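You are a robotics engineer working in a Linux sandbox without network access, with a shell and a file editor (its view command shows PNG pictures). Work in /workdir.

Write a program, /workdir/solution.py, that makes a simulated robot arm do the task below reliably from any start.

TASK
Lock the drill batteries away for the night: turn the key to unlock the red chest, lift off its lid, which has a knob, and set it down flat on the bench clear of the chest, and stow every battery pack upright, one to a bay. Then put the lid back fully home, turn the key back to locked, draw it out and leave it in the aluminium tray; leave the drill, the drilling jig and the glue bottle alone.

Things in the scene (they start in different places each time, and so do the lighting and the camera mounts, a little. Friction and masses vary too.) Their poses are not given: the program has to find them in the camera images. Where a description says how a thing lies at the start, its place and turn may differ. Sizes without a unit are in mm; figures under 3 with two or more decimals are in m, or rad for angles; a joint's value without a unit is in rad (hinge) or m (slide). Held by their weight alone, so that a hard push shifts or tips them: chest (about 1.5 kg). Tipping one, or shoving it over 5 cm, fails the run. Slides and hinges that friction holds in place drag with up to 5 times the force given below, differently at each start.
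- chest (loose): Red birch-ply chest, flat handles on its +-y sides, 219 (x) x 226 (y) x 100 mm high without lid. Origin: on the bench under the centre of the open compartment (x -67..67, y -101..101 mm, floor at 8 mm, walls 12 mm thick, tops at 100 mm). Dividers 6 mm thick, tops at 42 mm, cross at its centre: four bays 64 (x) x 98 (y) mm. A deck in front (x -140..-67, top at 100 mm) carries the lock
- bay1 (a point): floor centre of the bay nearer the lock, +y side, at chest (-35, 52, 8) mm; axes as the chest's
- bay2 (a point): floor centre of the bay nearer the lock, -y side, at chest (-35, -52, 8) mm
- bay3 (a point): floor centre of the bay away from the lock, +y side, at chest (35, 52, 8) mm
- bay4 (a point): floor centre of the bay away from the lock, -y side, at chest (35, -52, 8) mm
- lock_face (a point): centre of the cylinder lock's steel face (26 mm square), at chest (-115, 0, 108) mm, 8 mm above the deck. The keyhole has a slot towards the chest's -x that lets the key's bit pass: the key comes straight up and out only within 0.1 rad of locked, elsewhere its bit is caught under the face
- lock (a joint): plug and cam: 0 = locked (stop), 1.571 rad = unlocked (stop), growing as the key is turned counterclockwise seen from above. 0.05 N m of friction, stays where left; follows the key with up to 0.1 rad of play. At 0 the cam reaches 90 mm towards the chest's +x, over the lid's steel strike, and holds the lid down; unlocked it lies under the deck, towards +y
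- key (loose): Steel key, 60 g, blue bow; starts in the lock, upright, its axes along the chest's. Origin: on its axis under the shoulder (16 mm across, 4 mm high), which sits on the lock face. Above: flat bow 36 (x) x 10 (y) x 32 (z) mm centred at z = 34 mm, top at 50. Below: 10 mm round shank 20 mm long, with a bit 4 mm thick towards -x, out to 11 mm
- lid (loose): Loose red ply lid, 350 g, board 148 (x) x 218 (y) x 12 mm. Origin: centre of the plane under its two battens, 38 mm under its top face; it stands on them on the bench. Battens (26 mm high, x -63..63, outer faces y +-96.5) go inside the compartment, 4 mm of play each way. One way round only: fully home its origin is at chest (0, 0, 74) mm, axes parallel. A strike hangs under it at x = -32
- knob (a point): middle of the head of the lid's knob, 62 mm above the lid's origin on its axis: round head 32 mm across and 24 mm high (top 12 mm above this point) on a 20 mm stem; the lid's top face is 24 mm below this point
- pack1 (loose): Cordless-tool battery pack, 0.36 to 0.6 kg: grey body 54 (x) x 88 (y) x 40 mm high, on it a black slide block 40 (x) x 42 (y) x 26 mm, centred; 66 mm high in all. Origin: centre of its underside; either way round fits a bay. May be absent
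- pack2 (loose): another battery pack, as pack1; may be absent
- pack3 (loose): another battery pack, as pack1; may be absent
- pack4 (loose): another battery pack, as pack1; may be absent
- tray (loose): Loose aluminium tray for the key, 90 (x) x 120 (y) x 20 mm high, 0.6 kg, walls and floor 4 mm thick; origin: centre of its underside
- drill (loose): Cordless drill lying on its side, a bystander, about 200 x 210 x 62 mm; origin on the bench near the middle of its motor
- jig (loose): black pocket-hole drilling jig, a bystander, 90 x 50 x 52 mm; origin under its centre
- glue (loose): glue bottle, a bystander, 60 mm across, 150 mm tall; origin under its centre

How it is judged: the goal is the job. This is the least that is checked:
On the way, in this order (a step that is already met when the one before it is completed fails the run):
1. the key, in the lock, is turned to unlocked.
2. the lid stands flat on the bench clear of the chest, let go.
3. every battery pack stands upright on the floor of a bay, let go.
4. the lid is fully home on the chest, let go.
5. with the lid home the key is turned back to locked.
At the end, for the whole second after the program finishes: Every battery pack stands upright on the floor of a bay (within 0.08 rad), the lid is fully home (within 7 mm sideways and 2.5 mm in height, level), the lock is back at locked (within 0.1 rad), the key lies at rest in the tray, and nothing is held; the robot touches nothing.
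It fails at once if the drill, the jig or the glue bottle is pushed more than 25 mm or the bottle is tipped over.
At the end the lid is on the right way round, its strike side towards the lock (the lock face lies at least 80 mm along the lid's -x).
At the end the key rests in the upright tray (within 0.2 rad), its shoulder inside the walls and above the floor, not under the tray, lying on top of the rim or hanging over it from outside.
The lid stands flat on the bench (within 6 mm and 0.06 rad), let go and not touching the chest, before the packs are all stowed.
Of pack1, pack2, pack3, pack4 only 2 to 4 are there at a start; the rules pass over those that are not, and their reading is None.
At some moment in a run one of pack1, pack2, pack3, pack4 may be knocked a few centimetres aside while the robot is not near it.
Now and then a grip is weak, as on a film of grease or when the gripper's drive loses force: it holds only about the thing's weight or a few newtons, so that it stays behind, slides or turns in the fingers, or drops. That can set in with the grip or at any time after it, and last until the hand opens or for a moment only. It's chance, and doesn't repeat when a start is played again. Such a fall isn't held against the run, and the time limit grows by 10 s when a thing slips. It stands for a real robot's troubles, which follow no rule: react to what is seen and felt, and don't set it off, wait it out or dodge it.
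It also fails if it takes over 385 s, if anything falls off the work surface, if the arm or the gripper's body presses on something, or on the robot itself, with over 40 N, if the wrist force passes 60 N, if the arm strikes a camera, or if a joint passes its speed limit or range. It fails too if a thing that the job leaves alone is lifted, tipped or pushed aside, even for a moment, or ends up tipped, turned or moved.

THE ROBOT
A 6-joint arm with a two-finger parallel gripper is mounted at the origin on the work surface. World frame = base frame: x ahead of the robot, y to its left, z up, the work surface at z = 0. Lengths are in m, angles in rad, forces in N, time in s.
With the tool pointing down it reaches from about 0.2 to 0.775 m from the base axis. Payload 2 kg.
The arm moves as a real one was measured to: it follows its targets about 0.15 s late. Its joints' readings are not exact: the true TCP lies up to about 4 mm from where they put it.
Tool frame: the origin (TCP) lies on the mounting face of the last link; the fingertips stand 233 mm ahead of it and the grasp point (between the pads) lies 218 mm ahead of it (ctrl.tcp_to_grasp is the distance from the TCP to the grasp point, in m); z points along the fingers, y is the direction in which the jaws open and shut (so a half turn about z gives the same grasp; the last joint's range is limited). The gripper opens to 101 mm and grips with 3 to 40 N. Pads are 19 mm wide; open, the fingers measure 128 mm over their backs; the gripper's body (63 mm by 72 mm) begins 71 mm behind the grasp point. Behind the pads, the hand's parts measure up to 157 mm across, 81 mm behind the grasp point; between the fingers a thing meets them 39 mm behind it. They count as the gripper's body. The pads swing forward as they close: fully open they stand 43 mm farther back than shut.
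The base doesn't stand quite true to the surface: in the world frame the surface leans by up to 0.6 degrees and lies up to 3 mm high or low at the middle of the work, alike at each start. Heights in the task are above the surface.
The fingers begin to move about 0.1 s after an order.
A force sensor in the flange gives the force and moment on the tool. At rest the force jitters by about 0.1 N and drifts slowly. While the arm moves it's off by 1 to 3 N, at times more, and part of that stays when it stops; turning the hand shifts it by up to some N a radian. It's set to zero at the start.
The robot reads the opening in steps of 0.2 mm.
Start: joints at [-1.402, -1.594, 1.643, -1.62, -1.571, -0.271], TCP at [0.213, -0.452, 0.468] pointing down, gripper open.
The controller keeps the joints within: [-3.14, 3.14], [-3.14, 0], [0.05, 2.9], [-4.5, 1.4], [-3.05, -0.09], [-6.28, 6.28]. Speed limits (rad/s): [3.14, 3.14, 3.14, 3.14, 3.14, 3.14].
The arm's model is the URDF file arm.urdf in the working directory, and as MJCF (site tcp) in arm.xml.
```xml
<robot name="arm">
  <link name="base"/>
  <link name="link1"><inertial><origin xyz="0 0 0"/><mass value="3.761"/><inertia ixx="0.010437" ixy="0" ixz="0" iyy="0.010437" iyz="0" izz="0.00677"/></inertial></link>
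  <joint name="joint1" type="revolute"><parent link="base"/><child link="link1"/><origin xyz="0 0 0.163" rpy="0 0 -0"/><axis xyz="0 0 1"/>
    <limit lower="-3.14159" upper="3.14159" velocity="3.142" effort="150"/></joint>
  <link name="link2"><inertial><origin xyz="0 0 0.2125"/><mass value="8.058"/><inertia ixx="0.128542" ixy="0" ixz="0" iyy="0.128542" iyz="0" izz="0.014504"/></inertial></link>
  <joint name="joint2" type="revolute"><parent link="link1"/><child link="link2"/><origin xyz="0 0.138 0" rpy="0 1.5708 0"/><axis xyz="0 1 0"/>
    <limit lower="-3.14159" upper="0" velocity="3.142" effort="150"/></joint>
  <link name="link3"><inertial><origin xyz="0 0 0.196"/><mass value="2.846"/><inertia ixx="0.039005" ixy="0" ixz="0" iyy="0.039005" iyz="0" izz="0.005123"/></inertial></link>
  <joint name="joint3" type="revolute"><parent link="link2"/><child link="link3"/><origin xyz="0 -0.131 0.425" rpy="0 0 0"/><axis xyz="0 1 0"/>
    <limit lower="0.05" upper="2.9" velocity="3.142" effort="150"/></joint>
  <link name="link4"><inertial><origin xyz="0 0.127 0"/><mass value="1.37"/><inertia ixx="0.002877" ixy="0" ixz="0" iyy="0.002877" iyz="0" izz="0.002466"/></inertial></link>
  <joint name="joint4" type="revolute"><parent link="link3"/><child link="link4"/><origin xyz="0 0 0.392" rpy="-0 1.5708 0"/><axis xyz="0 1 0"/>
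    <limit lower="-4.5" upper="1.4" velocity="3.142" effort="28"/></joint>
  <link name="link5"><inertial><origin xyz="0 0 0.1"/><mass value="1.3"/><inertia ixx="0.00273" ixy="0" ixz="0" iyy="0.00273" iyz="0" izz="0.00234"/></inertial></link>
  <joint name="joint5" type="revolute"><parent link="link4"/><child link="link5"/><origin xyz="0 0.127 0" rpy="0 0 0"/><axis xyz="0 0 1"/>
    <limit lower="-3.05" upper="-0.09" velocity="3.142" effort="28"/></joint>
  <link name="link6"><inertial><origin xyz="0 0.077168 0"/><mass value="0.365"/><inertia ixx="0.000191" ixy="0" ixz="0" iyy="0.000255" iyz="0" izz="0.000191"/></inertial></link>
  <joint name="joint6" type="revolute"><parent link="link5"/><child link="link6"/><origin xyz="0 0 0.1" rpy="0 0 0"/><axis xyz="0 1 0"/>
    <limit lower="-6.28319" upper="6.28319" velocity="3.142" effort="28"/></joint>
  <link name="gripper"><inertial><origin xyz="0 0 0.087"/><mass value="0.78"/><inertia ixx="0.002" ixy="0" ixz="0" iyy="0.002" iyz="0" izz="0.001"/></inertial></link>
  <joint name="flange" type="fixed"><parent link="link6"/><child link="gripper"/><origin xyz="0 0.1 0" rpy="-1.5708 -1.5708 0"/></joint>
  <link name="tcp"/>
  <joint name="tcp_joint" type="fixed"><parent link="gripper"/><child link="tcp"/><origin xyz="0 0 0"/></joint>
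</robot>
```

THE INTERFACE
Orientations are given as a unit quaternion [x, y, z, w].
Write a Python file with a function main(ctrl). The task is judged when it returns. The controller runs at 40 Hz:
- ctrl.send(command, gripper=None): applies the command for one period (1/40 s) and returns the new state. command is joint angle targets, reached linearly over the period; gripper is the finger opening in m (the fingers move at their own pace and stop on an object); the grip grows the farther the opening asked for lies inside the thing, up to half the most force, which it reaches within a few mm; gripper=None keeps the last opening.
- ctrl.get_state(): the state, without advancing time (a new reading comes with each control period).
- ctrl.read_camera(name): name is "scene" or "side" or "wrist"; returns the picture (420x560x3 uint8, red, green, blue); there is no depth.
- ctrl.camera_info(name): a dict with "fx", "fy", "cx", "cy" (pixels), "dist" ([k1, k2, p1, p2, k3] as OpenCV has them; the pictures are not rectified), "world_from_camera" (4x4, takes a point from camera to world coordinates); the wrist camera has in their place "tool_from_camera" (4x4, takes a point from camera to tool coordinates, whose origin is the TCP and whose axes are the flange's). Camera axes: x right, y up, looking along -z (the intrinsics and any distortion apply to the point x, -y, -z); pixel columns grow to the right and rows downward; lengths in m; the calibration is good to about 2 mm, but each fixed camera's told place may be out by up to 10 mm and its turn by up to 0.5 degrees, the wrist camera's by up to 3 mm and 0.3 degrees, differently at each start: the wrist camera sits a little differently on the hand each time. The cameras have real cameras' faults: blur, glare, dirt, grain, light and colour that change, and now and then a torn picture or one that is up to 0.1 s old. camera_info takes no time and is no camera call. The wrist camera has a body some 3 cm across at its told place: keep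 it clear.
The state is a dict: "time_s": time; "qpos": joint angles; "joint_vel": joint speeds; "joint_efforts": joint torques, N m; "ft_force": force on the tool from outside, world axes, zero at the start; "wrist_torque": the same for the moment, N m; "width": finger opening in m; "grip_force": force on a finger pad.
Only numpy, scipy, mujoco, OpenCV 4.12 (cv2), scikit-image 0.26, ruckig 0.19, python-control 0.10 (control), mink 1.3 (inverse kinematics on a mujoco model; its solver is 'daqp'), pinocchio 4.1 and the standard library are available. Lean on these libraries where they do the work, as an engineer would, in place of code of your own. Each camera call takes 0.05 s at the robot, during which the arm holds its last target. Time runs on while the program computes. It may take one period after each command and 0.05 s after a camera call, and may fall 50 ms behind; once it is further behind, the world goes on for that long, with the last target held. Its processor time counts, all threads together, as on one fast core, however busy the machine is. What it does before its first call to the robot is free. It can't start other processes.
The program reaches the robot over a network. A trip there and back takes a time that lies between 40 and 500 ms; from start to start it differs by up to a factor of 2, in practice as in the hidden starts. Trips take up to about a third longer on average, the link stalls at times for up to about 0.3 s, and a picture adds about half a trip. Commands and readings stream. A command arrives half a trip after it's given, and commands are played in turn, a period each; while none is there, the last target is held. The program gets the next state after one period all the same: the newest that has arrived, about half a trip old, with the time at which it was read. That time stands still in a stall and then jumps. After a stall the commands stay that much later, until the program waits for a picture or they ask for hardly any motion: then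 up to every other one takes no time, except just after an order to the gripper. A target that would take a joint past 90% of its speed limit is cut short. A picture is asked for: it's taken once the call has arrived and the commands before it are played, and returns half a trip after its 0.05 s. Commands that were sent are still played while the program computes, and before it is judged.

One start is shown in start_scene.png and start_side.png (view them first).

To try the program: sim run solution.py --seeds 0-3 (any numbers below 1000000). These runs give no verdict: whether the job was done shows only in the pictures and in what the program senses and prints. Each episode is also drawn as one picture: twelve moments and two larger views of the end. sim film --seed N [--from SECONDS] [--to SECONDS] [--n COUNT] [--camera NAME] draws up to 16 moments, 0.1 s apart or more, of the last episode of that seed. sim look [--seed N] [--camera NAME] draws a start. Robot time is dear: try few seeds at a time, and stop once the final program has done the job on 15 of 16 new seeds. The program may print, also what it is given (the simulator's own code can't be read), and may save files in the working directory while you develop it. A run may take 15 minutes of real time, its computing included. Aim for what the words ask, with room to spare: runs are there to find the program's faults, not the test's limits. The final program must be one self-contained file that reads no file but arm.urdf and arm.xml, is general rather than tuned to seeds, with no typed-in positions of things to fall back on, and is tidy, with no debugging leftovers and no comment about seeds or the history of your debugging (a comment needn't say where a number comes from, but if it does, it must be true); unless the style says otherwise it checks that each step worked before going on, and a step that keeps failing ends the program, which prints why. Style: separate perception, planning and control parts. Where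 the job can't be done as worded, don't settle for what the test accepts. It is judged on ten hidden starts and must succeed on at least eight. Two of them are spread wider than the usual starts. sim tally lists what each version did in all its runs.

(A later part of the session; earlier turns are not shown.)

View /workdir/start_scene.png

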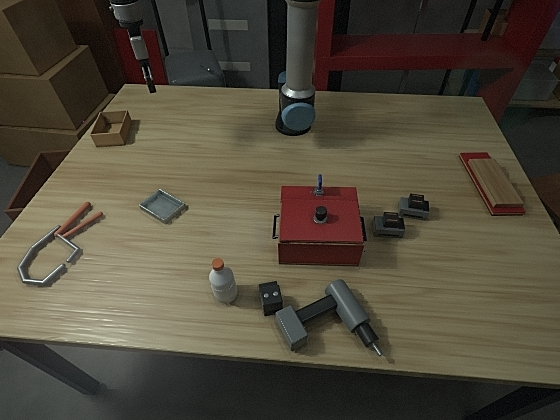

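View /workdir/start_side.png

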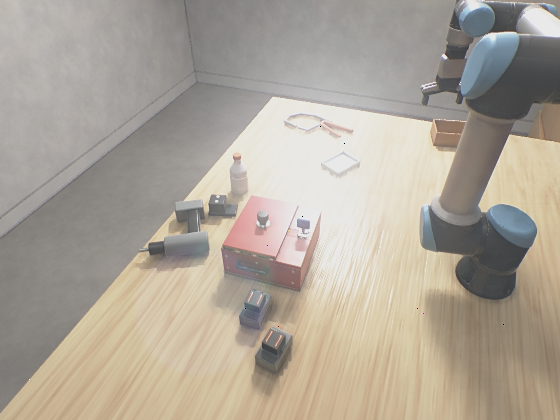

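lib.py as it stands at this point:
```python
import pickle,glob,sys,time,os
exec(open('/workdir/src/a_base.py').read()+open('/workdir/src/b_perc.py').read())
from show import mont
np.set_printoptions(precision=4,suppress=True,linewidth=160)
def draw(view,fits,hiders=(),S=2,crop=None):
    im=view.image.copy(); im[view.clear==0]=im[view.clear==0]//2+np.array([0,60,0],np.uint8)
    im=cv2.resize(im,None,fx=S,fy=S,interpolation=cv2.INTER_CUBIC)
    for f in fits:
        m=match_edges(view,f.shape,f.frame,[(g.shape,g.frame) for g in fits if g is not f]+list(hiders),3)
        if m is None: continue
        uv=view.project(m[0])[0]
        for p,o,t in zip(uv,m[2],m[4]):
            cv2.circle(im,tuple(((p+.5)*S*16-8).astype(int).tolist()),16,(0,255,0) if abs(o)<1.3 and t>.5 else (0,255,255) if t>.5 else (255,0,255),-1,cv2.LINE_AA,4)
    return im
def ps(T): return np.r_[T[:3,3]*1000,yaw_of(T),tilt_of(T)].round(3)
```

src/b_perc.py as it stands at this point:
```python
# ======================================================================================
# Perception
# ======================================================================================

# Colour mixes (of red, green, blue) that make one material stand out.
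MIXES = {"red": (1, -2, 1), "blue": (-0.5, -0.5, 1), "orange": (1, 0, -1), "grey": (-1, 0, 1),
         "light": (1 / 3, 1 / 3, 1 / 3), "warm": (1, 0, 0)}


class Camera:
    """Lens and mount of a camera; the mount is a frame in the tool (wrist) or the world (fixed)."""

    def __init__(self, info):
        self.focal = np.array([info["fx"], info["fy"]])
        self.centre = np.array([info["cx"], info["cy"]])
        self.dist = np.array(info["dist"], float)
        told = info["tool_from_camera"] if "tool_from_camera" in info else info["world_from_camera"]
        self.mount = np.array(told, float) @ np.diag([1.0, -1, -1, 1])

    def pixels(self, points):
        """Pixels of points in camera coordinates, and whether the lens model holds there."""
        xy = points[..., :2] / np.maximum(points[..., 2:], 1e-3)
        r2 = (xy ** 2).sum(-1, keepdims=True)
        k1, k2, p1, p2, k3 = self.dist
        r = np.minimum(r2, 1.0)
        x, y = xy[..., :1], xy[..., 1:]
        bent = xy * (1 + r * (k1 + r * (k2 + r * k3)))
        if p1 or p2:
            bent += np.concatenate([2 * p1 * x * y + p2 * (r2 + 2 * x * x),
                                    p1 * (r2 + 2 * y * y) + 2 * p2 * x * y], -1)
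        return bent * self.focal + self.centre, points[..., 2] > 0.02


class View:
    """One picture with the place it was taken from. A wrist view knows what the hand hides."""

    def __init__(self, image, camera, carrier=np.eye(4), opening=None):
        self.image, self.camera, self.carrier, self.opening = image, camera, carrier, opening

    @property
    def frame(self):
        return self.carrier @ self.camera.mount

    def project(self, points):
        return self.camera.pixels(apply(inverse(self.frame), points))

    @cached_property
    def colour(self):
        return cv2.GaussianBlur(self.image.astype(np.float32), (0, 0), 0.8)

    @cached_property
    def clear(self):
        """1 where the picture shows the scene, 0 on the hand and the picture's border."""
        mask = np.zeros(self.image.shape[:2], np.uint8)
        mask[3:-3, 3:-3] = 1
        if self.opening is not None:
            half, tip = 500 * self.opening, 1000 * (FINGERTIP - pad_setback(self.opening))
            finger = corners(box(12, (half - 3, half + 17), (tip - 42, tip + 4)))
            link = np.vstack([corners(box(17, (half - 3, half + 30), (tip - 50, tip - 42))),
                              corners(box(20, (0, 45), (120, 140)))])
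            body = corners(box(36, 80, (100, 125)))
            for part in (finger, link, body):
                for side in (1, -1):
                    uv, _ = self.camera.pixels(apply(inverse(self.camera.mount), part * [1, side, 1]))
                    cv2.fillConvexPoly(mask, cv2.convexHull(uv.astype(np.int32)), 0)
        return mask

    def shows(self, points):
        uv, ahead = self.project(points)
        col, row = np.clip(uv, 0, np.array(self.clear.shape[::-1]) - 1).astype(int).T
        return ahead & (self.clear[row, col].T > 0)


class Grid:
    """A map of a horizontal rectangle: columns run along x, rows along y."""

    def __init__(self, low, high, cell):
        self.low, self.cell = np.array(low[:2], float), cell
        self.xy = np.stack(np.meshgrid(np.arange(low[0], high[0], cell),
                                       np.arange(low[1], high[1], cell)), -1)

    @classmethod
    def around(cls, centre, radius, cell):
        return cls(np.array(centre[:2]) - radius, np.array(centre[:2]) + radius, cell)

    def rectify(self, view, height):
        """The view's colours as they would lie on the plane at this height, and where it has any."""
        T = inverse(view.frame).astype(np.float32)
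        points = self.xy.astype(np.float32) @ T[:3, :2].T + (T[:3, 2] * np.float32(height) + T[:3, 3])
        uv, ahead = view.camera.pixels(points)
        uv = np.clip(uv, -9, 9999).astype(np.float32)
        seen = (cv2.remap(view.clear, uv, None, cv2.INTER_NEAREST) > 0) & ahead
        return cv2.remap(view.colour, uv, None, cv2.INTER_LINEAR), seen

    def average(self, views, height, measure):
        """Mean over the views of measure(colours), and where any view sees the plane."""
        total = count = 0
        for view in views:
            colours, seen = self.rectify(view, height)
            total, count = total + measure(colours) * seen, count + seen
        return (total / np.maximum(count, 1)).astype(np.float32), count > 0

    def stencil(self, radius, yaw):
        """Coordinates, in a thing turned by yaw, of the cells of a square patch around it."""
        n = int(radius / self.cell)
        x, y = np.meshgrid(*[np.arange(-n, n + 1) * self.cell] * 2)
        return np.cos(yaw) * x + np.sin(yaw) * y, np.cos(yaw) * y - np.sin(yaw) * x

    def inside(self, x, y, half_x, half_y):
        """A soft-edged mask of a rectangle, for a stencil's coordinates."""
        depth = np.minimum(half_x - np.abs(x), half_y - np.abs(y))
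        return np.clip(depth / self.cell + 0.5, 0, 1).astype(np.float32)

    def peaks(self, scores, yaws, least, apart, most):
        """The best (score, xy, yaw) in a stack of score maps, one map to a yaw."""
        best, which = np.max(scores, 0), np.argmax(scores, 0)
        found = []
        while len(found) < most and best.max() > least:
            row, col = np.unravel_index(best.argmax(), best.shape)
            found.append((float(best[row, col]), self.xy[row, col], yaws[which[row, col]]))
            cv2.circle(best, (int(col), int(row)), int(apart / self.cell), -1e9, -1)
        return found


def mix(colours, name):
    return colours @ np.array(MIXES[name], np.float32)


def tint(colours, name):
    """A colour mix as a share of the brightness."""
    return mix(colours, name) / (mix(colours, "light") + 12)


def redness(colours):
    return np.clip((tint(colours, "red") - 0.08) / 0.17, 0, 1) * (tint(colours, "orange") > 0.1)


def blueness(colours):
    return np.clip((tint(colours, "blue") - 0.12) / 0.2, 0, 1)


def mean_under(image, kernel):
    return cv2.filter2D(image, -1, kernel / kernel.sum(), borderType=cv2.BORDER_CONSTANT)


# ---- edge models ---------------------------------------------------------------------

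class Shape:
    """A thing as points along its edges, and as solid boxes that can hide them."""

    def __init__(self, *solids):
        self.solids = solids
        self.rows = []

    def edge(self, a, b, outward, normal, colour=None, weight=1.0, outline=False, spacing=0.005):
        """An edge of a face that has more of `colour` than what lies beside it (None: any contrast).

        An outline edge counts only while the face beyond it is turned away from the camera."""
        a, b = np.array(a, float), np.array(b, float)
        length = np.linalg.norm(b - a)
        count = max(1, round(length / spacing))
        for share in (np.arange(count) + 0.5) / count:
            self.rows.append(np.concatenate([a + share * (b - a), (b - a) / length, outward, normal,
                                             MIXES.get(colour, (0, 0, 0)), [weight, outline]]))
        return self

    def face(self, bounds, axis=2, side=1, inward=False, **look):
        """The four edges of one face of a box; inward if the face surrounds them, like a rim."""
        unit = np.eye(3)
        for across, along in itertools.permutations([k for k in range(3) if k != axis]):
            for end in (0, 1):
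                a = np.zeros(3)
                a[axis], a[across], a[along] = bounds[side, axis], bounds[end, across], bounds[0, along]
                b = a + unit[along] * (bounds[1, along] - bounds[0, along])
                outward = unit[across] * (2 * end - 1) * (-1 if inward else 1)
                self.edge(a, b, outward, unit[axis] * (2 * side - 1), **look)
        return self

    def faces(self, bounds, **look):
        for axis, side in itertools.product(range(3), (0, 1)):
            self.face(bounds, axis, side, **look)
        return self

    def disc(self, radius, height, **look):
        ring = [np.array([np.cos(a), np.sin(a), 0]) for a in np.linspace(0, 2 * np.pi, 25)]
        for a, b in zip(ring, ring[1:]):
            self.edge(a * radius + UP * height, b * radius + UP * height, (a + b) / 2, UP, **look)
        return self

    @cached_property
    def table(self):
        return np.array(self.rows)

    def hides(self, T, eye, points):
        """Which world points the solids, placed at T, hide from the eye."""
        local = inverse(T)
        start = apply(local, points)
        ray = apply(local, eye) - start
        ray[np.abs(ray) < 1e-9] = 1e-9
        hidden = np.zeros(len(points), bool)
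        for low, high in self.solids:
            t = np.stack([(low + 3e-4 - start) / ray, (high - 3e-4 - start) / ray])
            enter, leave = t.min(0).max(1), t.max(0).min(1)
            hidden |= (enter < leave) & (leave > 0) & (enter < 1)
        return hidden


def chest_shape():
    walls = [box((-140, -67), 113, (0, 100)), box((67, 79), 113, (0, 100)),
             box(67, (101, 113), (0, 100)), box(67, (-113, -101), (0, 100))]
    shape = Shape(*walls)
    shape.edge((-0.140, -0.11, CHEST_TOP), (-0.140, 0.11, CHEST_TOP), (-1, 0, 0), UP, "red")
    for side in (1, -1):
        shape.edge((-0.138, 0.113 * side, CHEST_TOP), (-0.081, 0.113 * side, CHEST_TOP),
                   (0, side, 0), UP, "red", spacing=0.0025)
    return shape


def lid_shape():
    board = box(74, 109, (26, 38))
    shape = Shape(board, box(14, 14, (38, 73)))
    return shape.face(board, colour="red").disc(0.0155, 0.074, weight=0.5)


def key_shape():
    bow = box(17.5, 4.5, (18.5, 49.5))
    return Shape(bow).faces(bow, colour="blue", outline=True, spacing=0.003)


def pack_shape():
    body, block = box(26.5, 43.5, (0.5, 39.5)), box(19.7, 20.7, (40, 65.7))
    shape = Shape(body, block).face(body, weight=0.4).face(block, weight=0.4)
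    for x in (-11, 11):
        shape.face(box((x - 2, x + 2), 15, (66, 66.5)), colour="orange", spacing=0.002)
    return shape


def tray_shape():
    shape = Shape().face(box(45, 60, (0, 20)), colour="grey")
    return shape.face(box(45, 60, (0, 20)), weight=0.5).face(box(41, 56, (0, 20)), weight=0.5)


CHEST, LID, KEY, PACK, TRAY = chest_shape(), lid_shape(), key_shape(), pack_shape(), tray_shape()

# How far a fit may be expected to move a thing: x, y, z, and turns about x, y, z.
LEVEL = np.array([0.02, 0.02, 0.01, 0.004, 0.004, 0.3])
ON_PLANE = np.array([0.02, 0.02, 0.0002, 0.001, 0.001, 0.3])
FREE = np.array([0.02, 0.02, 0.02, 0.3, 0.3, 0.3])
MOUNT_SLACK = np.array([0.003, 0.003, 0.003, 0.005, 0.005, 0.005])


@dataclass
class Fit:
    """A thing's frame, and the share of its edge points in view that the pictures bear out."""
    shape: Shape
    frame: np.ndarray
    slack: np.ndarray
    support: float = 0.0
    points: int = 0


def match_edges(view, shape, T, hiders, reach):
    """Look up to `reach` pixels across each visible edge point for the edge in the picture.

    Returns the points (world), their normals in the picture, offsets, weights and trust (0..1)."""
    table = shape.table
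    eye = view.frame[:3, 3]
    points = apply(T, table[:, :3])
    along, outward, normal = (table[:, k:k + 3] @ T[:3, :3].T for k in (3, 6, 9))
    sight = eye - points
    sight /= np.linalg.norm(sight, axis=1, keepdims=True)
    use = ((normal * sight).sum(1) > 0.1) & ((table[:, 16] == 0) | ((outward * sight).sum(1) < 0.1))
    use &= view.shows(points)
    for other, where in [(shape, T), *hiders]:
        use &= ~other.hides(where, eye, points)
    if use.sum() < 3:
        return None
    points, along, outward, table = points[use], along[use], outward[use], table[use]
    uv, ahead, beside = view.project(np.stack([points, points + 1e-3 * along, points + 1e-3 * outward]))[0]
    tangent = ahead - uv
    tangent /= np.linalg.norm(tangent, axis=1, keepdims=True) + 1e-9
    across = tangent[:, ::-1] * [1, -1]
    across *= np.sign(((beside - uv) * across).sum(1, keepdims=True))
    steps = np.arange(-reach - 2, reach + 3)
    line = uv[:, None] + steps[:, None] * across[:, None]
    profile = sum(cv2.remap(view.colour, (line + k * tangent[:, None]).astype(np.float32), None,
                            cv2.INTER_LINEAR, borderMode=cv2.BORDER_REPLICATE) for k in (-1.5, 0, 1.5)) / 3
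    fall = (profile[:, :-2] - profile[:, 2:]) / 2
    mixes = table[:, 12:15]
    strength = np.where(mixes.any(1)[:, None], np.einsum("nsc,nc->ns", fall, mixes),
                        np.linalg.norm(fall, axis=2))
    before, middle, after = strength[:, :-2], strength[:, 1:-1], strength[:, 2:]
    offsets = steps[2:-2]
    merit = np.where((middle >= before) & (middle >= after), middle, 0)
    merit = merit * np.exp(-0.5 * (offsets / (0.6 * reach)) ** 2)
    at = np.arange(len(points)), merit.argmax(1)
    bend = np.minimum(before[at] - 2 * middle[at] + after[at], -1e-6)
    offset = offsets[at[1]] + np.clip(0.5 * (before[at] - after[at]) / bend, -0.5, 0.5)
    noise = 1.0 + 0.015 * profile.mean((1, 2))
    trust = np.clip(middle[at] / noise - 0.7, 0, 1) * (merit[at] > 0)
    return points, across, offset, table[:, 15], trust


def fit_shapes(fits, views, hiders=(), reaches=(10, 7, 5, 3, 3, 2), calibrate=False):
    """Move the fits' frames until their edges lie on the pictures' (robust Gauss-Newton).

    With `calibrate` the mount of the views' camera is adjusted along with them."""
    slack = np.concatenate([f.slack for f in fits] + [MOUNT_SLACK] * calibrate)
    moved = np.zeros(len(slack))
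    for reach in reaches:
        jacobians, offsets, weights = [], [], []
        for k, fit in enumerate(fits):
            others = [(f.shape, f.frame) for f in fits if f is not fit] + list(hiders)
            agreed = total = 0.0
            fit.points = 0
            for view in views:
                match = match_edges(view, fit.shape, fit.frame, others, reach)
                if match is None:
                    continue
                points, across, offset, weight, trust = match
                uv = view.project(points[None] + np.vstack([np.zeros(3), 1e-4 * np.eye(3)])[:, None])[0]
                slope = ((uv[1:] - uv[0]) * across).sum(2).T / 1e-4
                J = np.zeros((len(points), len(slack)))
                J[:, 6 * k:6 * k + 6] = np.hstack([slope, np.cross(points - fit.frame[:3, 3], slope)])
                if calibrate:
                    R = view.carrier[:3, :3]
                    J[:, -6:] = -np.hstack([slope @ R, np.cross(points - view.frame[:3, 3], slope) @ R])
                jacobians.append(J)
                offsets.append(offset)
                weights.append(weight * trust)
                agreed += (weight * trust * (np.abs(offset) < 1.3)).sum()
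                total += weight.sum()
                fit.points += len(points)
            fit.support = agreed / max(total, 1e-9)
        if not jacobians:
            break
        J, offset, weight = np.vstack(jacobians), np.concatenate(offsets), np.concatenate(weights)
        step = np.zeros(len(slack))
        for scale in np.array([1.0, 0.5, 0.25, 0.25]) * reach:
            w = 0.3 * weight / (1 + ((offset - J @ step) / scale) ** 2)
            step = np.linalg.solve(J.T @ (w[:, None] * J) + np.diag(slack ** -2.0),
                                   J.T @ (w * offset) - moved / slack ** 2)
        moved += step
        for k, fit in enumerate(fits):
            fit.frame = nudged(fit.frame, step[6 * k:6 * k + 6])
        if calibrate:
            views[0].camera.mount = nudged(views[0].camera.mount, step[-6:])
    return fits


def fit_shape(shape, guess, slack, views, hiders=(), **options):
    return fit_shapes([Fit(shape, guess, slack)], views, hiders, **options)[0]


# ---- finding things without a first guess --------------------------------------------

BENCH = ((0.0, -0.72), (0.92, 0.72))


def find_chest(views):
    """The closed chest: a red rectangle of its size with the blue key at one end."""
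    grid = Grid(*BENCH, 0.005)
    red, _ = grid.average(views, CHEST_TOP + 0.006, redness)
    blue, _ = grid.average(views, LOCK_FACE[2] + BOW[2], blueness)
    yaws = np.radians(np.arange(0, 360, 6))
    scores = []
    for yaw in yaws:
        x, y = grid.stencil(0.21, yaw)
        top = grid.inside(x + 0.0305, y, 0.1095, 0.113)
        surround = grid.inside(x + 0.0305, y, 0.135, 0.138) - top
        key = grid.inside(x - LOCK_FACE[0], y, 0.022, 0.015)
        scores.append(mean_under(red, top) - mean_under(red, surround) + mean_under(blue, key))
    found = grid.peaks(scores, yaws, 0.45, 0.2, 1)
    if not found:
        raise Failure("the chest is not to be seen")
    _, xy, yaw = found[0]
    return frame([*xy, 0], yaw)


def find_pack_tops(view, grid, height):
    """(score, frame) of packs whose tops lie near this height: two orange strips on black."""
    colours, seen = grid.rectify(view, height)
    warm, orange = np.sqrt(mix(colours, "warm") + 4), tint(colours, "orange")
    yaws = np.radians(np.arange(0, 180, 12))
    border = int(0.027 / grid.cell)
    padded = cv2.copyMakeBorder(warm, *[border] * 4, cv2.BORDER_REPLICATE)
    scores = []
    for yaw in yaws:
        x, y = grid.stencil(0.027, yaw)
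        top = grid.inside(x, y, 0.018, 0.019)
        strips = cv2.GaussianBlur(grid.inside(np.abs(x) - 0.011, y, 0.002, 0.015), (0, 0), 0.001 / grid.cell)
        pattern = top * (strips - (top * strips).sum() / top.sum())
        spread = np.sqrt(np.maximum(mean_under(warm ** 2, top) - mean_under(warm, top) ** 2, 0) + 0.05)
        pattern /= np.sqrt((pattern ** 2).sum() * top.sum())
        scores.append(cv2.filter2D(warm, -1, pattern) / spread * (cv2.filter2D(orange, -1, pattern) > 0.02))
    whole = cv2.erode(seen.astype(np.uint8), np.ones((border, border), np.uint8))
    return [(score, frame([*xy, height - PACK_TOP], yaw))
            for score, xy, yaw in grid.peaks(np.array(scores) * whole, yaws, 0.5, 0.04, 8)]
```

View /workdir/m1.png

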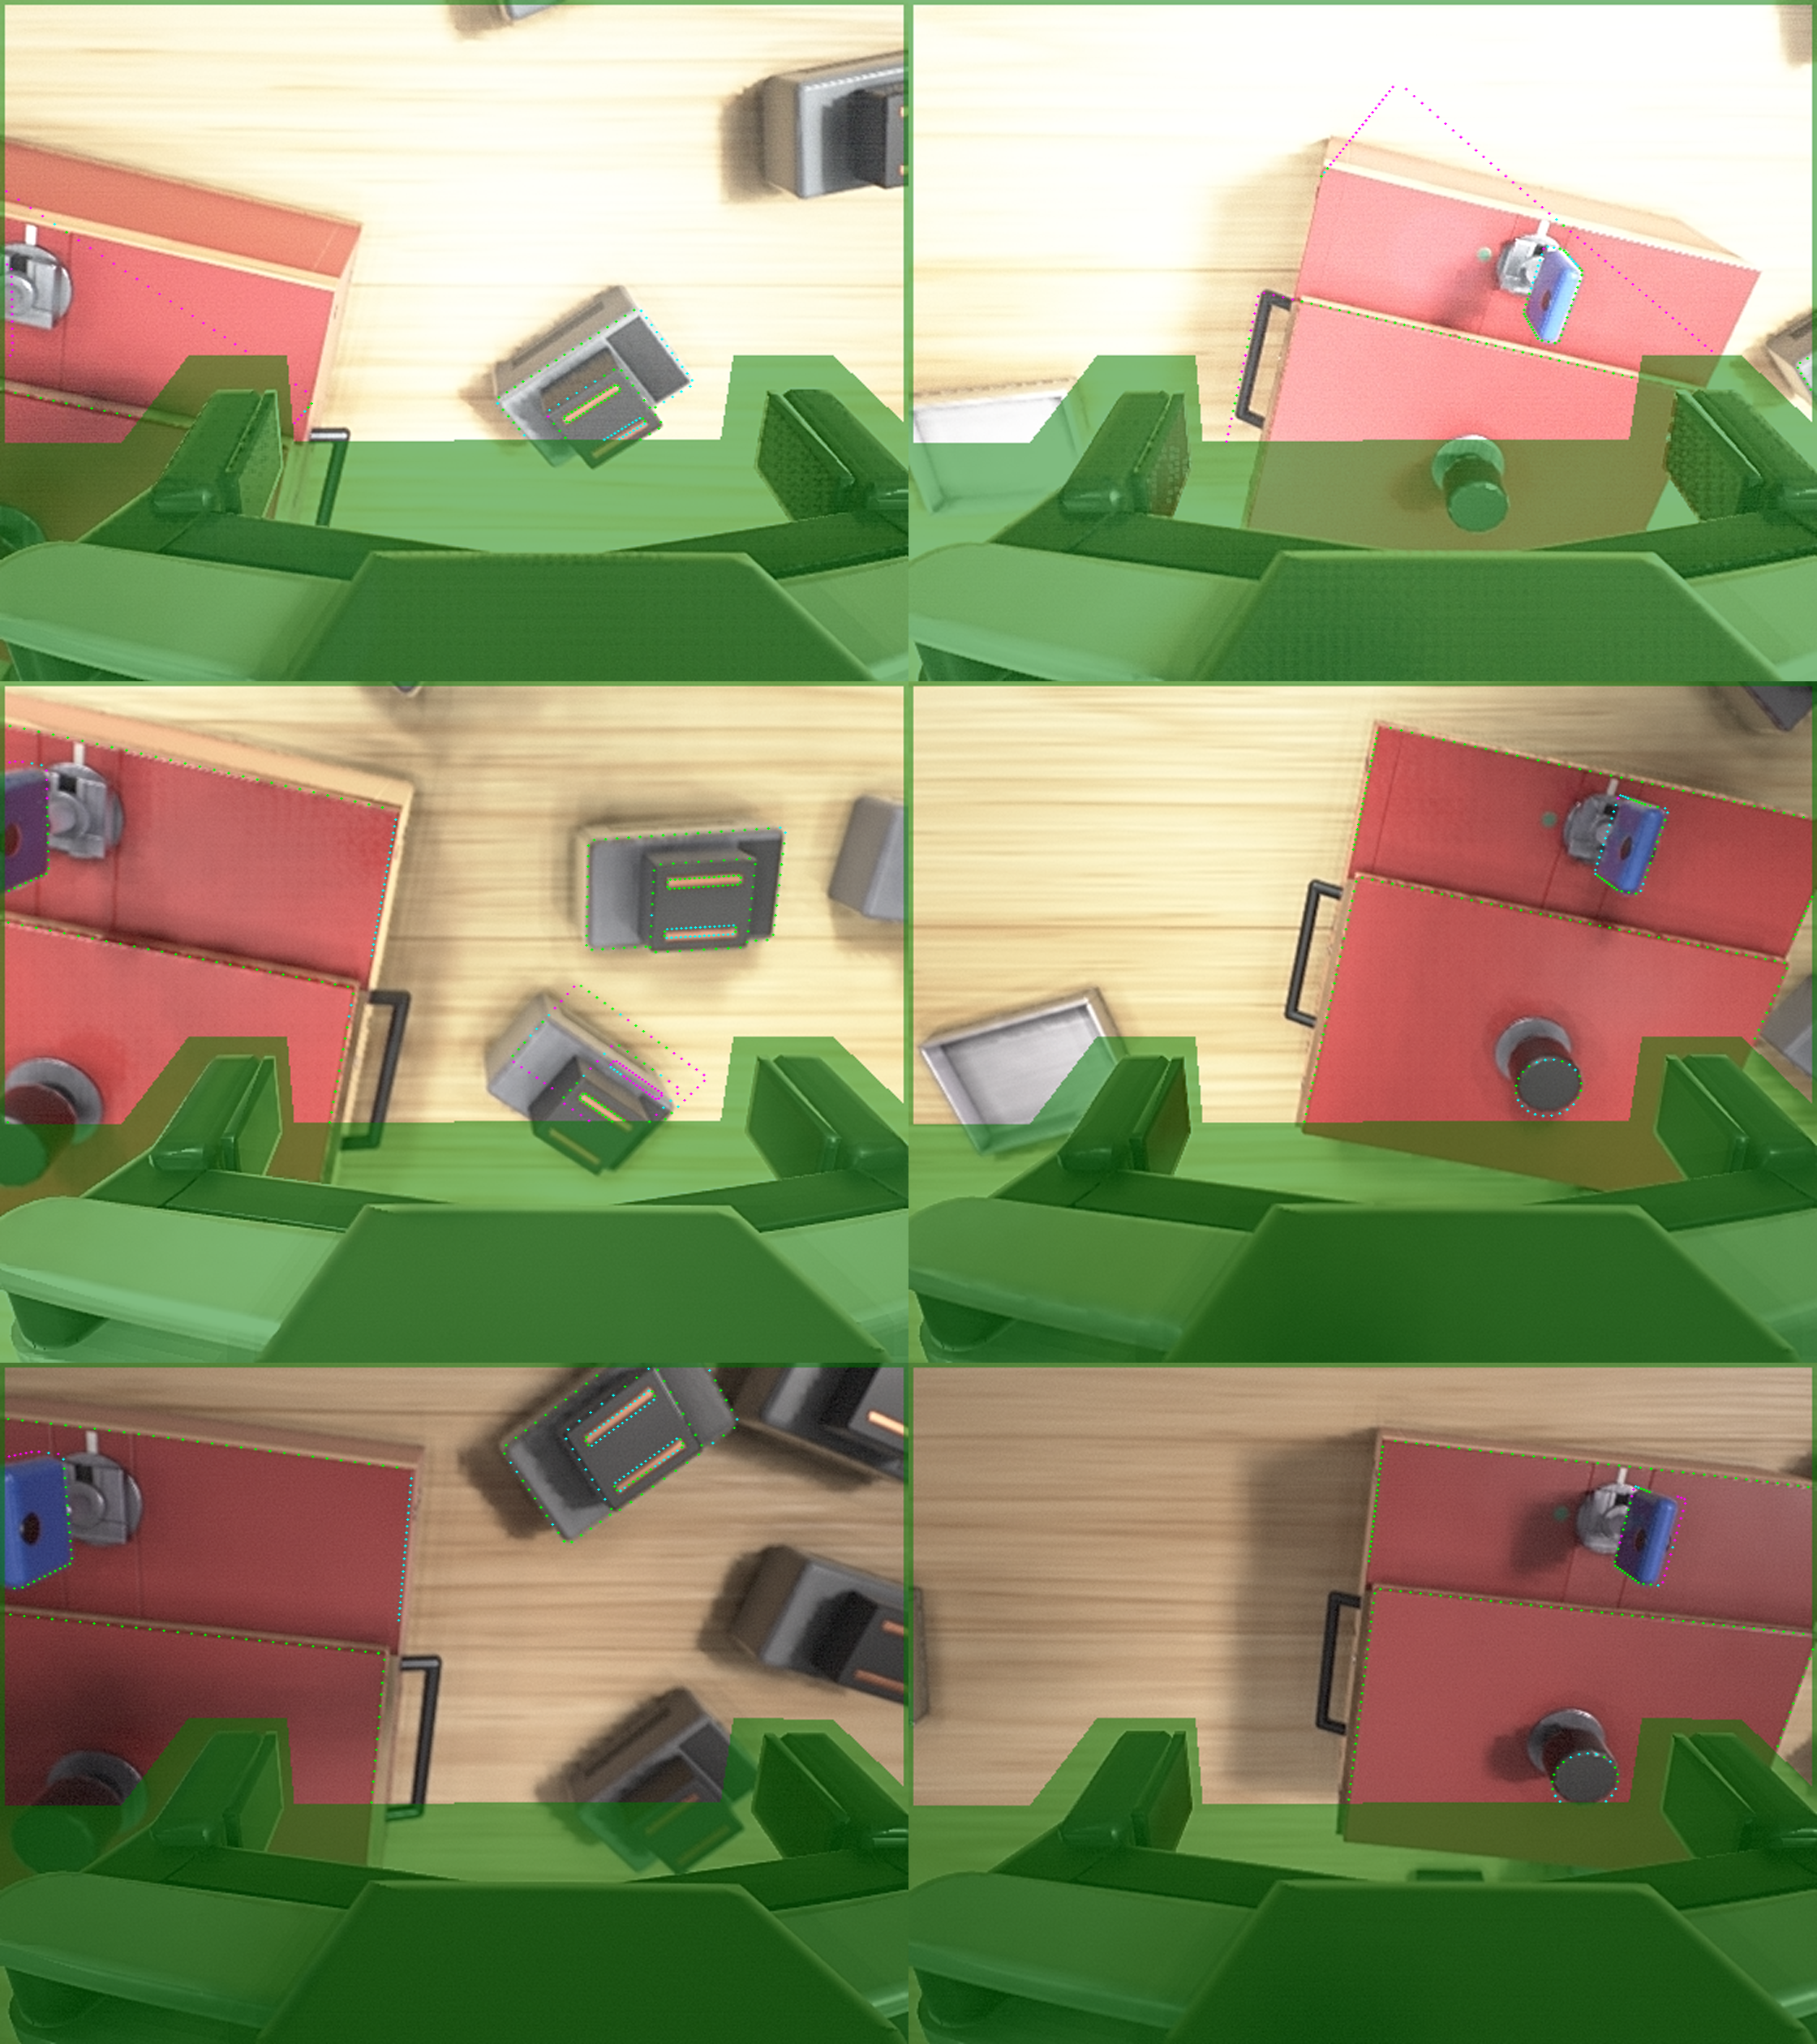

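```bash
cd /workdir; python - <<'E'
s=open('src/b_perc.py').read()
s=s.replace('''box(12, (half - 3, half + 17), (tip - 42, tip + 4))''','''box(10, (half - 2, half + 16), (tip - 42, tip + 1))''')
s=s.replace('''box(17, (half - 3, half + 30), (tip - 50, tip - 42))''','''box(13, (half - 2, half + 30), (tip - 50, tip - 42))''')
s=s.replace('box(20, (0, 45), (120, 140))','box(15, (0, 45), (115, 135))').replace('box(36, 80, (100, 125))','box(27, 80, (100, 125))')
s=s.replace('for x in (-11, 11):','for x in (-12, 12):').replace('(x - 2, x + 2), 15','(x - 1.7, x + 1.7), 15').replace('np.abs(x) - 0.011, y, 0.002,','np.abs(x) - 0.012, y, 0.0017,')
s=s.replace('''    padded = cv2.copyMakeBorder(warm, *[border] * 4, cv2.BORDER_REPLICATE)\n''','')
s=s.replace("np.ones((border, border), np.uint8))","np.ones((border + 4, border + 4), np.uint8))")
s+='''def find_trays(views):
    """Candidates for the tray, best first: a rectangle of its size that is greyer than the wood."""
    grid = Grid(*BENCH, 0.004)
    grey, seen = grid.average(views, TRAY_TOP, lambda colours: tint(colours, "grey"))
    light, _ = grid.average(views, TRAY_TOP, lambda colours: mix(colours, "light"))
    wood = np.median(grey[seen])
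    metal = np.clip((grey - wood) / max(-0.7 * wood, 0.05), 0, 1) * seen
    metal = (metal * (light > 0.35 * np.median(light[seen]))).astype(np.float32)
    yaws = np.radians(np.arange(0, 180, 7.5))
    scores = []
    for yaw in yaws:
        x, y = grid.stencil(0.1, yaw)
        top = grid.inside(x, y, 0.045, 0.060)
        scores.append(mean_under(metal, top) - mean_under(metal, grid.inside(x, y, 0.061, 0.076) - top))
    return [(score, frame([*xy, 0], yaw)) for score, xy, yaw in grid.peaks(scores, yaws, 0.15, 0.08, 5)]


'''
open('src/b_perc.py','w').write(s)
E
cat > src/d_ctrl.py <<'E'
# ======================================================================================
# Control
# ======================================================================================

PERIOD = 1 / 40
JOINT_LOW = np.array([-3.1, -3.1, 0.1, -4.45, -3.0, -6.2])
JOINT_HIGH = np.array([3.1, -0.04, 2.85, 1.35, -0.14, 6.2])
JOINT_SPEED = 2.3

# The hand frame has its origin at the grasp point, z up along the hand, the jaws along y and the
# camera towards +x, so that frame(point, yaw) is a hand pointing straight down.
TOOL_IN_HAND = turned([np.pi, 0, 0], UP * GRASP_POINT)


class Kinematics:
    def __init__(self):
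        self.model = mujoco.MjModel.from_xml_path("arm.xml")
        self.data = mujoco.MjData(self.model)

    def tool(self, q):
        self.data.qpos[:] = q
        mujoco.mj_kinematics(self.model, self.data)
        T = frame(self.data.site("tcp").xpos)
        T[:3, :3] = self.data.site("tcp").xmat.reshape(3, 3)
        return T

    def hand(self, q):
        return self.tool(q) @ inverse(TOOL_IN_HAND)

    def solve(self, hand, q):
        """Joint angles near q that put the hand there, or None."""
        goal, J = hand @ TOOL_IN_HAND, np.zeros((6, 6))
        for _ in range(60):
            T = self.tool(q)
            error = np.append(goal[:3, 3] - T[:3, 3], cv2.Rodrigues(goal[:3, :3] @ T[:3, :3].T)[0])
            if np.abs(error).max() < 2e-5:
                return q if np.all((q > JOINT_LOW) & (q < JOINT_HIGH)) else None
            mujoco.mj_comPos(self.model, self.data)
            mujoco.mj_jacSite(self.model, self.data, J[:3], J[3:], self.model.site("tcp").id)
            step = np.linalg.solve(J.T @ J + 1e-6 * np.eye(6), J.T @ error)
            q = q + step * min(1.0, 0.3 / np.abs(step).max())
        return None

    def reaches(self, hand):
        azimuth = np.arctan2(hand[1, 3], hand[0, 3])
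        q = self.solve(hand, np.array([azimuth - 0.3, -1.5, 1.6, -1.7, -1.57, wrap(azimuth - yaw_of(hand))]))
        return q is not None and q[2] > 0.35


def to_coordinates(hand, yaw_near):
    """A hand frame as position, unwrapped yaw and lean, in which straight paths are planned."""
    yaw = yaw_near + wrap(yaw_of(hand) - yaw_near)
    lean = Rotation.from_matrix(frame(yaw=-yaw)[:3, :3] @ hand[:3, :3]).as_rotvec()
    return np.array([*hand[:3, 3], yaw, *lean[:2]])


def from_coordinates(c):
    return frame(c[:3], c[3]) @ turned([c[4], c[5], 0])


@dataclass(frozen=True)
class Pace:
    speed: float
    acceleration: float
    turn_rate: float


BRISK, LADEN, CAREFUL = Pace(0.6, 1.8, 2.1), Pace(0.4, 1.0, 1.6), Pace(0.12, 0.5, 0.9)


def smooth_path(points, pace, stretch):
    """Samples, one a period, of minimum-jerk legs between the points, with rounded corners."""
    legs, end, previous = [], 0.0, 0.0
    for change in np.diff(points, axis=0):
        length, turn = np.linalg.norm(change[:3]), np.linalg.norm(change[3:])
        duration = stretch * max(1.875 * length / pace.speed, np.sqrt(5.8 * length / pace.acceleration),
                                 1.875 * turn / pace.turn_rate, np.sqrt(2.0 * turn / pace.turn_rate), 0.1)
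        start = end - 0.3 * min(duration, previous)
        legs.append((start, duration, change))
        end, previous = start + duration, duration
    times = np.arange(1, np.ceil(end / PERIOD) + 1) * PERIOD
    path = np.tile(points[0], (len(times), 1))
    for start, duration, change in legs:
        s = np.clip((times - start) / duration, 0, 1)
        path += (s ** 3 * (10 - 15 * s + 6 * s * s))[:, None] * change
    return path


class Robot:
    """Motion, gripping, feeling and picture taking over the delayed link."""

    def __init__(self, ctrl):
        self.kinematics = Kinematics()
        self.ctrl = ctrl
        self.cameras = {name: Camera(ctrl.camera_info(name)) for name in ("scene", "side", "wrist")}
        self.state = ctrl.get_state()
        self.q = np.array(self.state["qpos"])
        self.opening = FULL_OPENING
        self.forces = [np.zeros(3)]
        self.torques = [np.zeros(3)]

    @property
    def hand(self):
        return self.kinematics.hand(self.q)

    @property
    def time(self):
        return self.state["time_s"]

    @property
    def width(self):
        return self.state["width"]

    def force(self, samples=6):
        return np.mean(self.forces[-samples:], 0)

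    def torque(self, samples=6):
        return np.mean(self.torques[-samples:], 0)

    def tick(self, q=None):
        self.q = self.q if q is None else q
        self.state = self.ctrl.send(self.q, self.opening)
        self.forces.append(np.array(self.state["ft_force"]))
        self.torques.append(np.array(self.state["wrist_torque"]))

    def wait(self, seconds):
        for _ in range(round(seconds / PERIOD)):
            self.tick()

    def settle(self):
        """Hold until the readings show the arm at its target."""
        for _ in range(60):
            self.tick()
            if np.abs(self.state["qpos"] - self.q).max() < 4e-4:
                break

    def plan(self, goals, pace):
        points = [to_coordinates(self.hand, self.q[0] - self.q[5])]
        for goal in goals:
            point = to_coordinates(goal, points[-1][3])
            wrist = np.arctan2(point[1], point[0]) - point[3]
            if abs(wrist) > 5.6:
                point[3] += 2 * np.pi * np.sign(wrist)
            points.append(point)
        stretch = 1.0
        while True:
            joints = self.joint_path(smooth_path(np.array(points), pace, stretch))
            excess = np.abs(np.diff([self.q, *joints], axis=0)).max() / PERIOD / JOINT_SPEED
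            if excess <= 1:
                return joints
            stretch *= 1.05 * excess
            if stretch > 8:
                raise Failure("the way there leads through a singular pose of the arm")

    def joint_path(self, path):
        joints = [self.q]
        for point in path:
            joints.append(self.kinematics.solve(from_coordinates(point), joints[-1]))
            if joints[-1] is None:
                raise Failure(f"the point {np.round(point[:3], 3)} is out of reach")
        return joints[1:]

    def play(self, joints, stop):
        """Run a joint path and settle. If stop() comes true, go back to where it did; say whether."""
        for k in range(len(joints) + 60):
            self.tick(joints[min(k, len(joints) - 1)])
            if stop():
                start, back = self.q, np.array(self.state["qpos"])
                steps = max(3, int(np.abs(back - start).max() / (0.6 * PERIOD)))
                for share in np.linspace(0, 1, steps + 1)[1:]:
                    self.tick(start + share * (back - start))
                self.wait(0.5)
                self.settle()
                return True
            if k >= len(joints) and np.abs(self.state["qpos"] - self.q).max() < 4e-4:
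                break
        return False

    def move(self, *goals, pace=BRISK, limit=22.0):
        """Move through hand frames; a change of force above the limit ends the move and the step."""
        rest = self.force()
        if self.play(self.plan(goals, pace), lambda: np.linalg.norm(self.force(2) - rest) > limit):
            raise Failure("the hand met something on its way")

    def feel_down(self, depth, speed=0.005, push=2.5):
        """Creep down until something pushes back; say whether something did."""
        self.wait(0.15)
        rest, start = self.force()[2], to_coordinates(self.hand, 0.0)
        drops = np.linspace(0, depth, max(2, round(depth / speed / PERIOD)))
        joints = self.joint_path([start - np.eye(6)[2] * drop for drop in drops])
        return self.play(joints, lambda: self.force(2)[2] - rest > push)

    def open(self, opening):
        """Order an opening without waiting for it."""
        self.opening = min(opening, FULL_OPENING)

    def await_fingers(self):
        """Hold until the fingers have reached their opening or have stopped on something."""
        widths = []
        for _ in range(100):
            self.tick()
            widths.append(self.width)
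            stopped = len(widths) > 8 and np.ptp(widths[-8:]) < 3e-4
            if abs(self.width - self.opening) < 8e-4 or (stopped and self.state["grip_force"] > 1.0
                                                         and self.opening < self.width):
                break

    def release(self, opening):
        self.open(opening)
        self.await_fingers()

    def grip(self, size):
        """Close on a thing of this size; say whether it is between the pads."""
        self.open(max(size - 0.015, 0.0))
        self.await_fingers()
        return self.holds(size)

    def holds(self, size):
        return abs(self.width - size) < 0.004

    def picture(self, name="wrist"):
        image = self.ctrl.read_camera(name)
        self.state = self.ctrl.get_state()
        if name != "wrist":
            return View(image, self.cameras[name])
        return View(image, self.cameras[name], self.kinematics.tool(self.state["qpos"]), self.width)


E
cat > src/c_plan.py <<'E'
# ======================================================================================
# Planning
# ======================================================================================

def look_pose(target, yaw, height, aside=0.0):
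    """The hand, `height` above the target, with the target in the middle of the wrist picture."""
    return frame(target, yaw) @ frame([0.03 - 0.3 * height + 0.0, aside, height])


def survey_poses():
    inner = [(0.32, azimuth, 0.44) for azimuth in (-55, 0, 55)]
    outer = [(0.53, azimuth, 0.39) for azimuth in (45, 15, -15, -45)]
    return [frame(yaw=np.radians(azimuth)) @ frame([radius, 0, height], np.pi)
            for radius, azimuth, height in inner + outer]


def raised(T, height):
    return frame(UP * height) @ T


def nearer_half_turn(grasp, hand):
    return grasp if abs(wrap(yaw_of(grasp) - yaw_of(hand))) <= np.pi / 2 else grasp @ frame(yaw=np.pi)


E
cat > p2body.py <<'E'
import pickle
def main(ctrl):
    np.set_printoptions(precision=2,suppress=True,linewidth=160)
    ps=lambda T: np.r_[T[:3,3]*1000,yaw_of(T)*57.3,tilt_of(T)*57.3]
    r=Robot(ctrl); log={'info':{n:ctrl.camera_info(n) for n in r.cameras},'shots':[],'marks':[]}
    def pic(tag,n='wrist'):
        v=r.picture(n); log['shots'].append((tag,n,v.image,v.carrier,v.opening)); return v
    tr=[]; tick=r.tick
    def t2(q=None):
        tick(q); s=r.state; tr.append([s['time_s'],*r.force(1),*r.torque(1),s['width'],s['grip_force'],*s['qpos'],*r.q])
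    r.tick=t2
    def mark(s): print(round(r.time,1),s,'F',r.force(),'w',round(r.width*1000,1),round(r.state['grip_force'],1)); log['marks'].append((r.time,s))
    try:
        F=[pic('fixed',n) for n in ('scene','side')]; V=[]
        for H in survey_poses(): r.move(H); V.append(pic('survey'))
        C=find_chest(V+F); mark('survey')
        fits=[Fit(CHEST,C,LEVEL),Fit(LID,C@frame(LID_HOME),LEVEL),Fit(KEY,C@frame(LOCK_FACE),LEVEL)]
        fit_shapes(fits,V); C=fits[0].frame; W=[]
        for k in (2,1,0,-1):
            r.move(look_pose(apply(C,[-.03,0,.11]),yaw_of(C)+k*np.pi/2,.19)); W.append(pic('cal'))
        m0=r.cameras['wrist'].mount.copy(); fit_shapes(fits,W,calibrate=True); print((r.cameras['wrist'].mount-m0)[:3,3]*1000)
        for x in fits: print('  ',ps(x.frame),ps(inverse(fits[0].frame)@x.frame),round(x.support,2))
        L=fits[1].frame; C=frame(apply(L,-LID_HOME),yaw_of(L))
        G=C@frame(LOCK_FACE+BOW); r.open(.03); r.move(raised(G,.06)); pic('key0'); r.move(G,pace=CAREFUL); mark('at key')
        r.grip(.01); mark('gripped'); pic('keyheld')
        r.move(G@frame(yaw=1.5),pace=CAREFUL); mark('turned'); r.move(G@frame(yaw=1.75),pace=Pace(.1,.5,.2)); mark('over'); r.move(G@frame(yaw=1.57),pace=CAREFUL)
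        r.release(.04); r.move(raised(r.hand,.07)); pic('key1')
        G=L@frame(KNOB,np.pi); G=frame(G[:3,3],yaw_of(G)); r.open(.06); r.move(raised(G,.08)); r.move(G,pace=CAREFUL); r.grip(.032); mark('knob'); pic('lidheld')
        r.move(raised(G,.1),pace=LADEN); mark('lifted'); pic('lidup')
        S=frame([.25,-.3,C[2,3]+.062],yaw_of(G)); r.move(raised(S,.174),raised(S,.005),pace=LADEN); mark('above'); print(r.feel_down(.012)); mark('down'); print(ps(r.hand),ps(S))
        r.release(.101); r.move(raised(S,.2)); pic('lidbench')
        for k in (2,1,0):
            r.move(look_pose(apply(C,[-.03,0,.1]),yaw_of(C)+k*np.pi/2,.19)); pic('open')
        P=[]
        for v in V[1:5]: P+=find_pack_tops(v,Grid((.15,-.1),(.85,.6),.002),.066)
        P=max(P,key=lambda p:p[0])[1]; G=nearer_half_turn(P@frame([0,0,.06]),r.hand); r.open(.066)
        r.move(raised(G,.2)@frame([0,.06,0])); a=pic('pack'); r.move(raised(G,.09)); b=pic('pack')
        f=fit_shape(PACK,P,LEVEL,[a,b]); print(ps(P),ps(f.frame),f.support); P=frame(f.frame[:3,3],yaw_of(f.frame))
        G=nearer_half_turn(P@frame([0,0,.054]),r.hand); r.move(raised(G,.03),G,pace=CAREFUL); mark('atpack'); r.grip(.042); mark('pack'); pic('packheld0')
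        B=nearer_half_turn(C@frame(BAYS[1]+[0,0,.054]),r.hand)
        r.move(raised(G,.13),raised(B,.122),pace=LADEN); mark('overbay'); pic('packheld'); r.move(raised(B,.045),pace=CAREFUL); mark('div'); r.move(raised(B,.004),pace=CAREFUL); mark('near')
        print(r.feel_down(.009)); mark('down'); print(ps(r.hand),ps(B)); r.release(.056); mark('rel'); pic('packrel'); pic('fixed2','side'); r.move(raised(B,.15),pace=LADEN); pic('packin')
    finally:
        log['tr']=np.array(tr); pickle.dump(log,open('data/r_%d.pkl'%int(log['info']['scene']['world_from_camera'][0,3]*1e6),'wb'))
E
cat src/a_base.py src/b_perc.py src/c_plan.py src/d_ctrl.py p2body.py > p2.py; time sim run p2.py --seeds 2,5
```

```text
seed 2: ran (103.82 s, 1.81 s of it while the program computed)
  peaks (forces smoothed over 0.04 s; joint_speed as a share of its limit): {'wrist_N': 49.17, 'joint_speed': 0.67}
  printed:
    19.0 survey F [-1.85  1.15  0.34] w 100.8 0.0
    [ 2.75 -1.16  0.99]
       [585.35  39.84  -0.95 -11.8    0.03] [ 0.  0.  0. -0.  0.] 0.99
       [587.44  39.02  72.97 -11.95   0.13] [ 2.24 -0.4  73.92 -0.15  0.16] 0.87
       [475.64  63.09 107.11 -10.56   0.  ] [-112.1     0.29  108.11    1.23    0.03] 0.58
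    38.0 at key F [-0.11  0.83  0.66] w 30.1 0.0
    38.9 gripped F [-0.19  0.94  1.94] w 9.5 18.3
    44.2 turned F [-9.72  2.98  8.79] w 9.5 19.8
    48.1 over F [-11.42   1.93   9.98] w 9.5 20.1
    57.2 knob F [-2.59 -0.49  2.08] w 31.2 18.6
    59.4 lifted F [-2.26  0.18 -4.42] w 31.2 18.9
    63.9 above F [-2.   -0.32 -3.61] w 31.2 18.9
    True
    66.9 down F [-2.06 -0.04 -3.14] w 31.2 19.0
    [ 249.95 -299.87   58.92  168.07    0.02] [ 250.   -300.     60.97  168.07    0.  ]
    [546.   392.     0.   144.01   0.  ] [542.97 391.93  -1.22 147.21   0.  ] 0.8952961511378426
    87.4 atpack F [0.25 0.59 0.19] w 66.0 0.0
    88.2 pack F [-0.19  0.09  3.42] w 41.5 22.8
    91.7 overbay F [-0.15  1.45 -3.59] w 41.5 22.1
    94.2 div F [-0.02  0.95 -3.27] w 41.5 22.0
    95.9 near F [-0.04  0.95 -3.22] w 41.5 22.0
    True
    98.2 down F [ 0.33  0.87 -1.7 ] w 41.5 21.9
    [632.13  82.8   61.31 -11.95   0.04] [632.35  82.78  60.97 -11.95   0.  ]
    98.8 rel F [-1.17 -2.76  1.  ] w 55.7 0.0
seed 5: ran (108.55 s, 1.59 s of it while the program computed)
  peaks (forces smoothed over 0.04 s; joint_speed as a share of its limit): {'wrist_N': 37.64, 'joint_speed': 0.66}
  printed:
    19.4 survey F [ 2.07 -3.34 -0.13] w 100.8 0.0
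    [-0.01 -1.09  0.11]
       [561.1  124.54  -0.21  -6.37   0.07] [ 0.  0. -0. -0.  0.] 1.0
       [562.76 123.79  72.75  -6.4    0.03] [ 1.75 -0.47 72.96 -0.03  0.07] 0.79
       [448.68 137.01 105.73  -4.52   0.01] [-113.07    0.05  105.97    1.85    0.07] 0.65
    38.8 at key F [-1.5  -1.72  0.25] w 30.1 0.0
    39.6 gripped F [-1.41 -1.55  1.9 ] w 9.5 18.3
    44.8 turned F [-7.31 -3.33  8.33] w 9.5 19.3
    48.7 over F [-8.38 -3.86 10.14] w 9.5 19.8
    58.3 knob F [ 2.11 -2.73  2.34] w 31.2 18.5
    61.2 lifted F [ 2.1  -2.45 -4.9 ] w 31.2 19.0
    66.0 above F [ 2.28 -2.32 -3.86] w 31.2 18.9
    True
    68.8 down F [ 2.3  -2.91 -2.2 ] w 31.2 19.1
    [ 249.94 -299.85   58.83  173.61    0.03] [ 250.   -300.     60.75  173.61    0.  ]
    [412.   448.     0.   156.01   0.  ] [409.46 447.13  -1.38 159.74   0.02] 0.8976675412960633
    89.5 atpack F [-0.84 -1.03  0.22] w 66.0 0.0
    90.5 pack F [-1.46 -1.67  2.52] w 41.5 21.9
    94.8 overbay F [-1.41 -1.15 -4.39] w 41.5 21.2
    98.0 div F [-1.11 -1.3  -3.59] w 41.5 21.2
    100.3 near F [-1.02 -1.66 -3.88] w 41.5 21.2
    True
    102.6 down F [-0.68 -1.51 -2.18] w 41.5 21.3
    [603.05 171.57  61.61  -6.41   0.05] [603.31 171.59  60.75  -6.4    0.  ]
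    103.2 rel F [-1.49 -4.11  1.29] w 55.7 0.0
seed 2 drawn, picture: /workdir/pics/film_9_2.png
seed 5 drawn, picture: /workdir/pics/film_9_5.png
2 run

real	2m15.042s
user	0m0.036s
sys	0m0.009s
```

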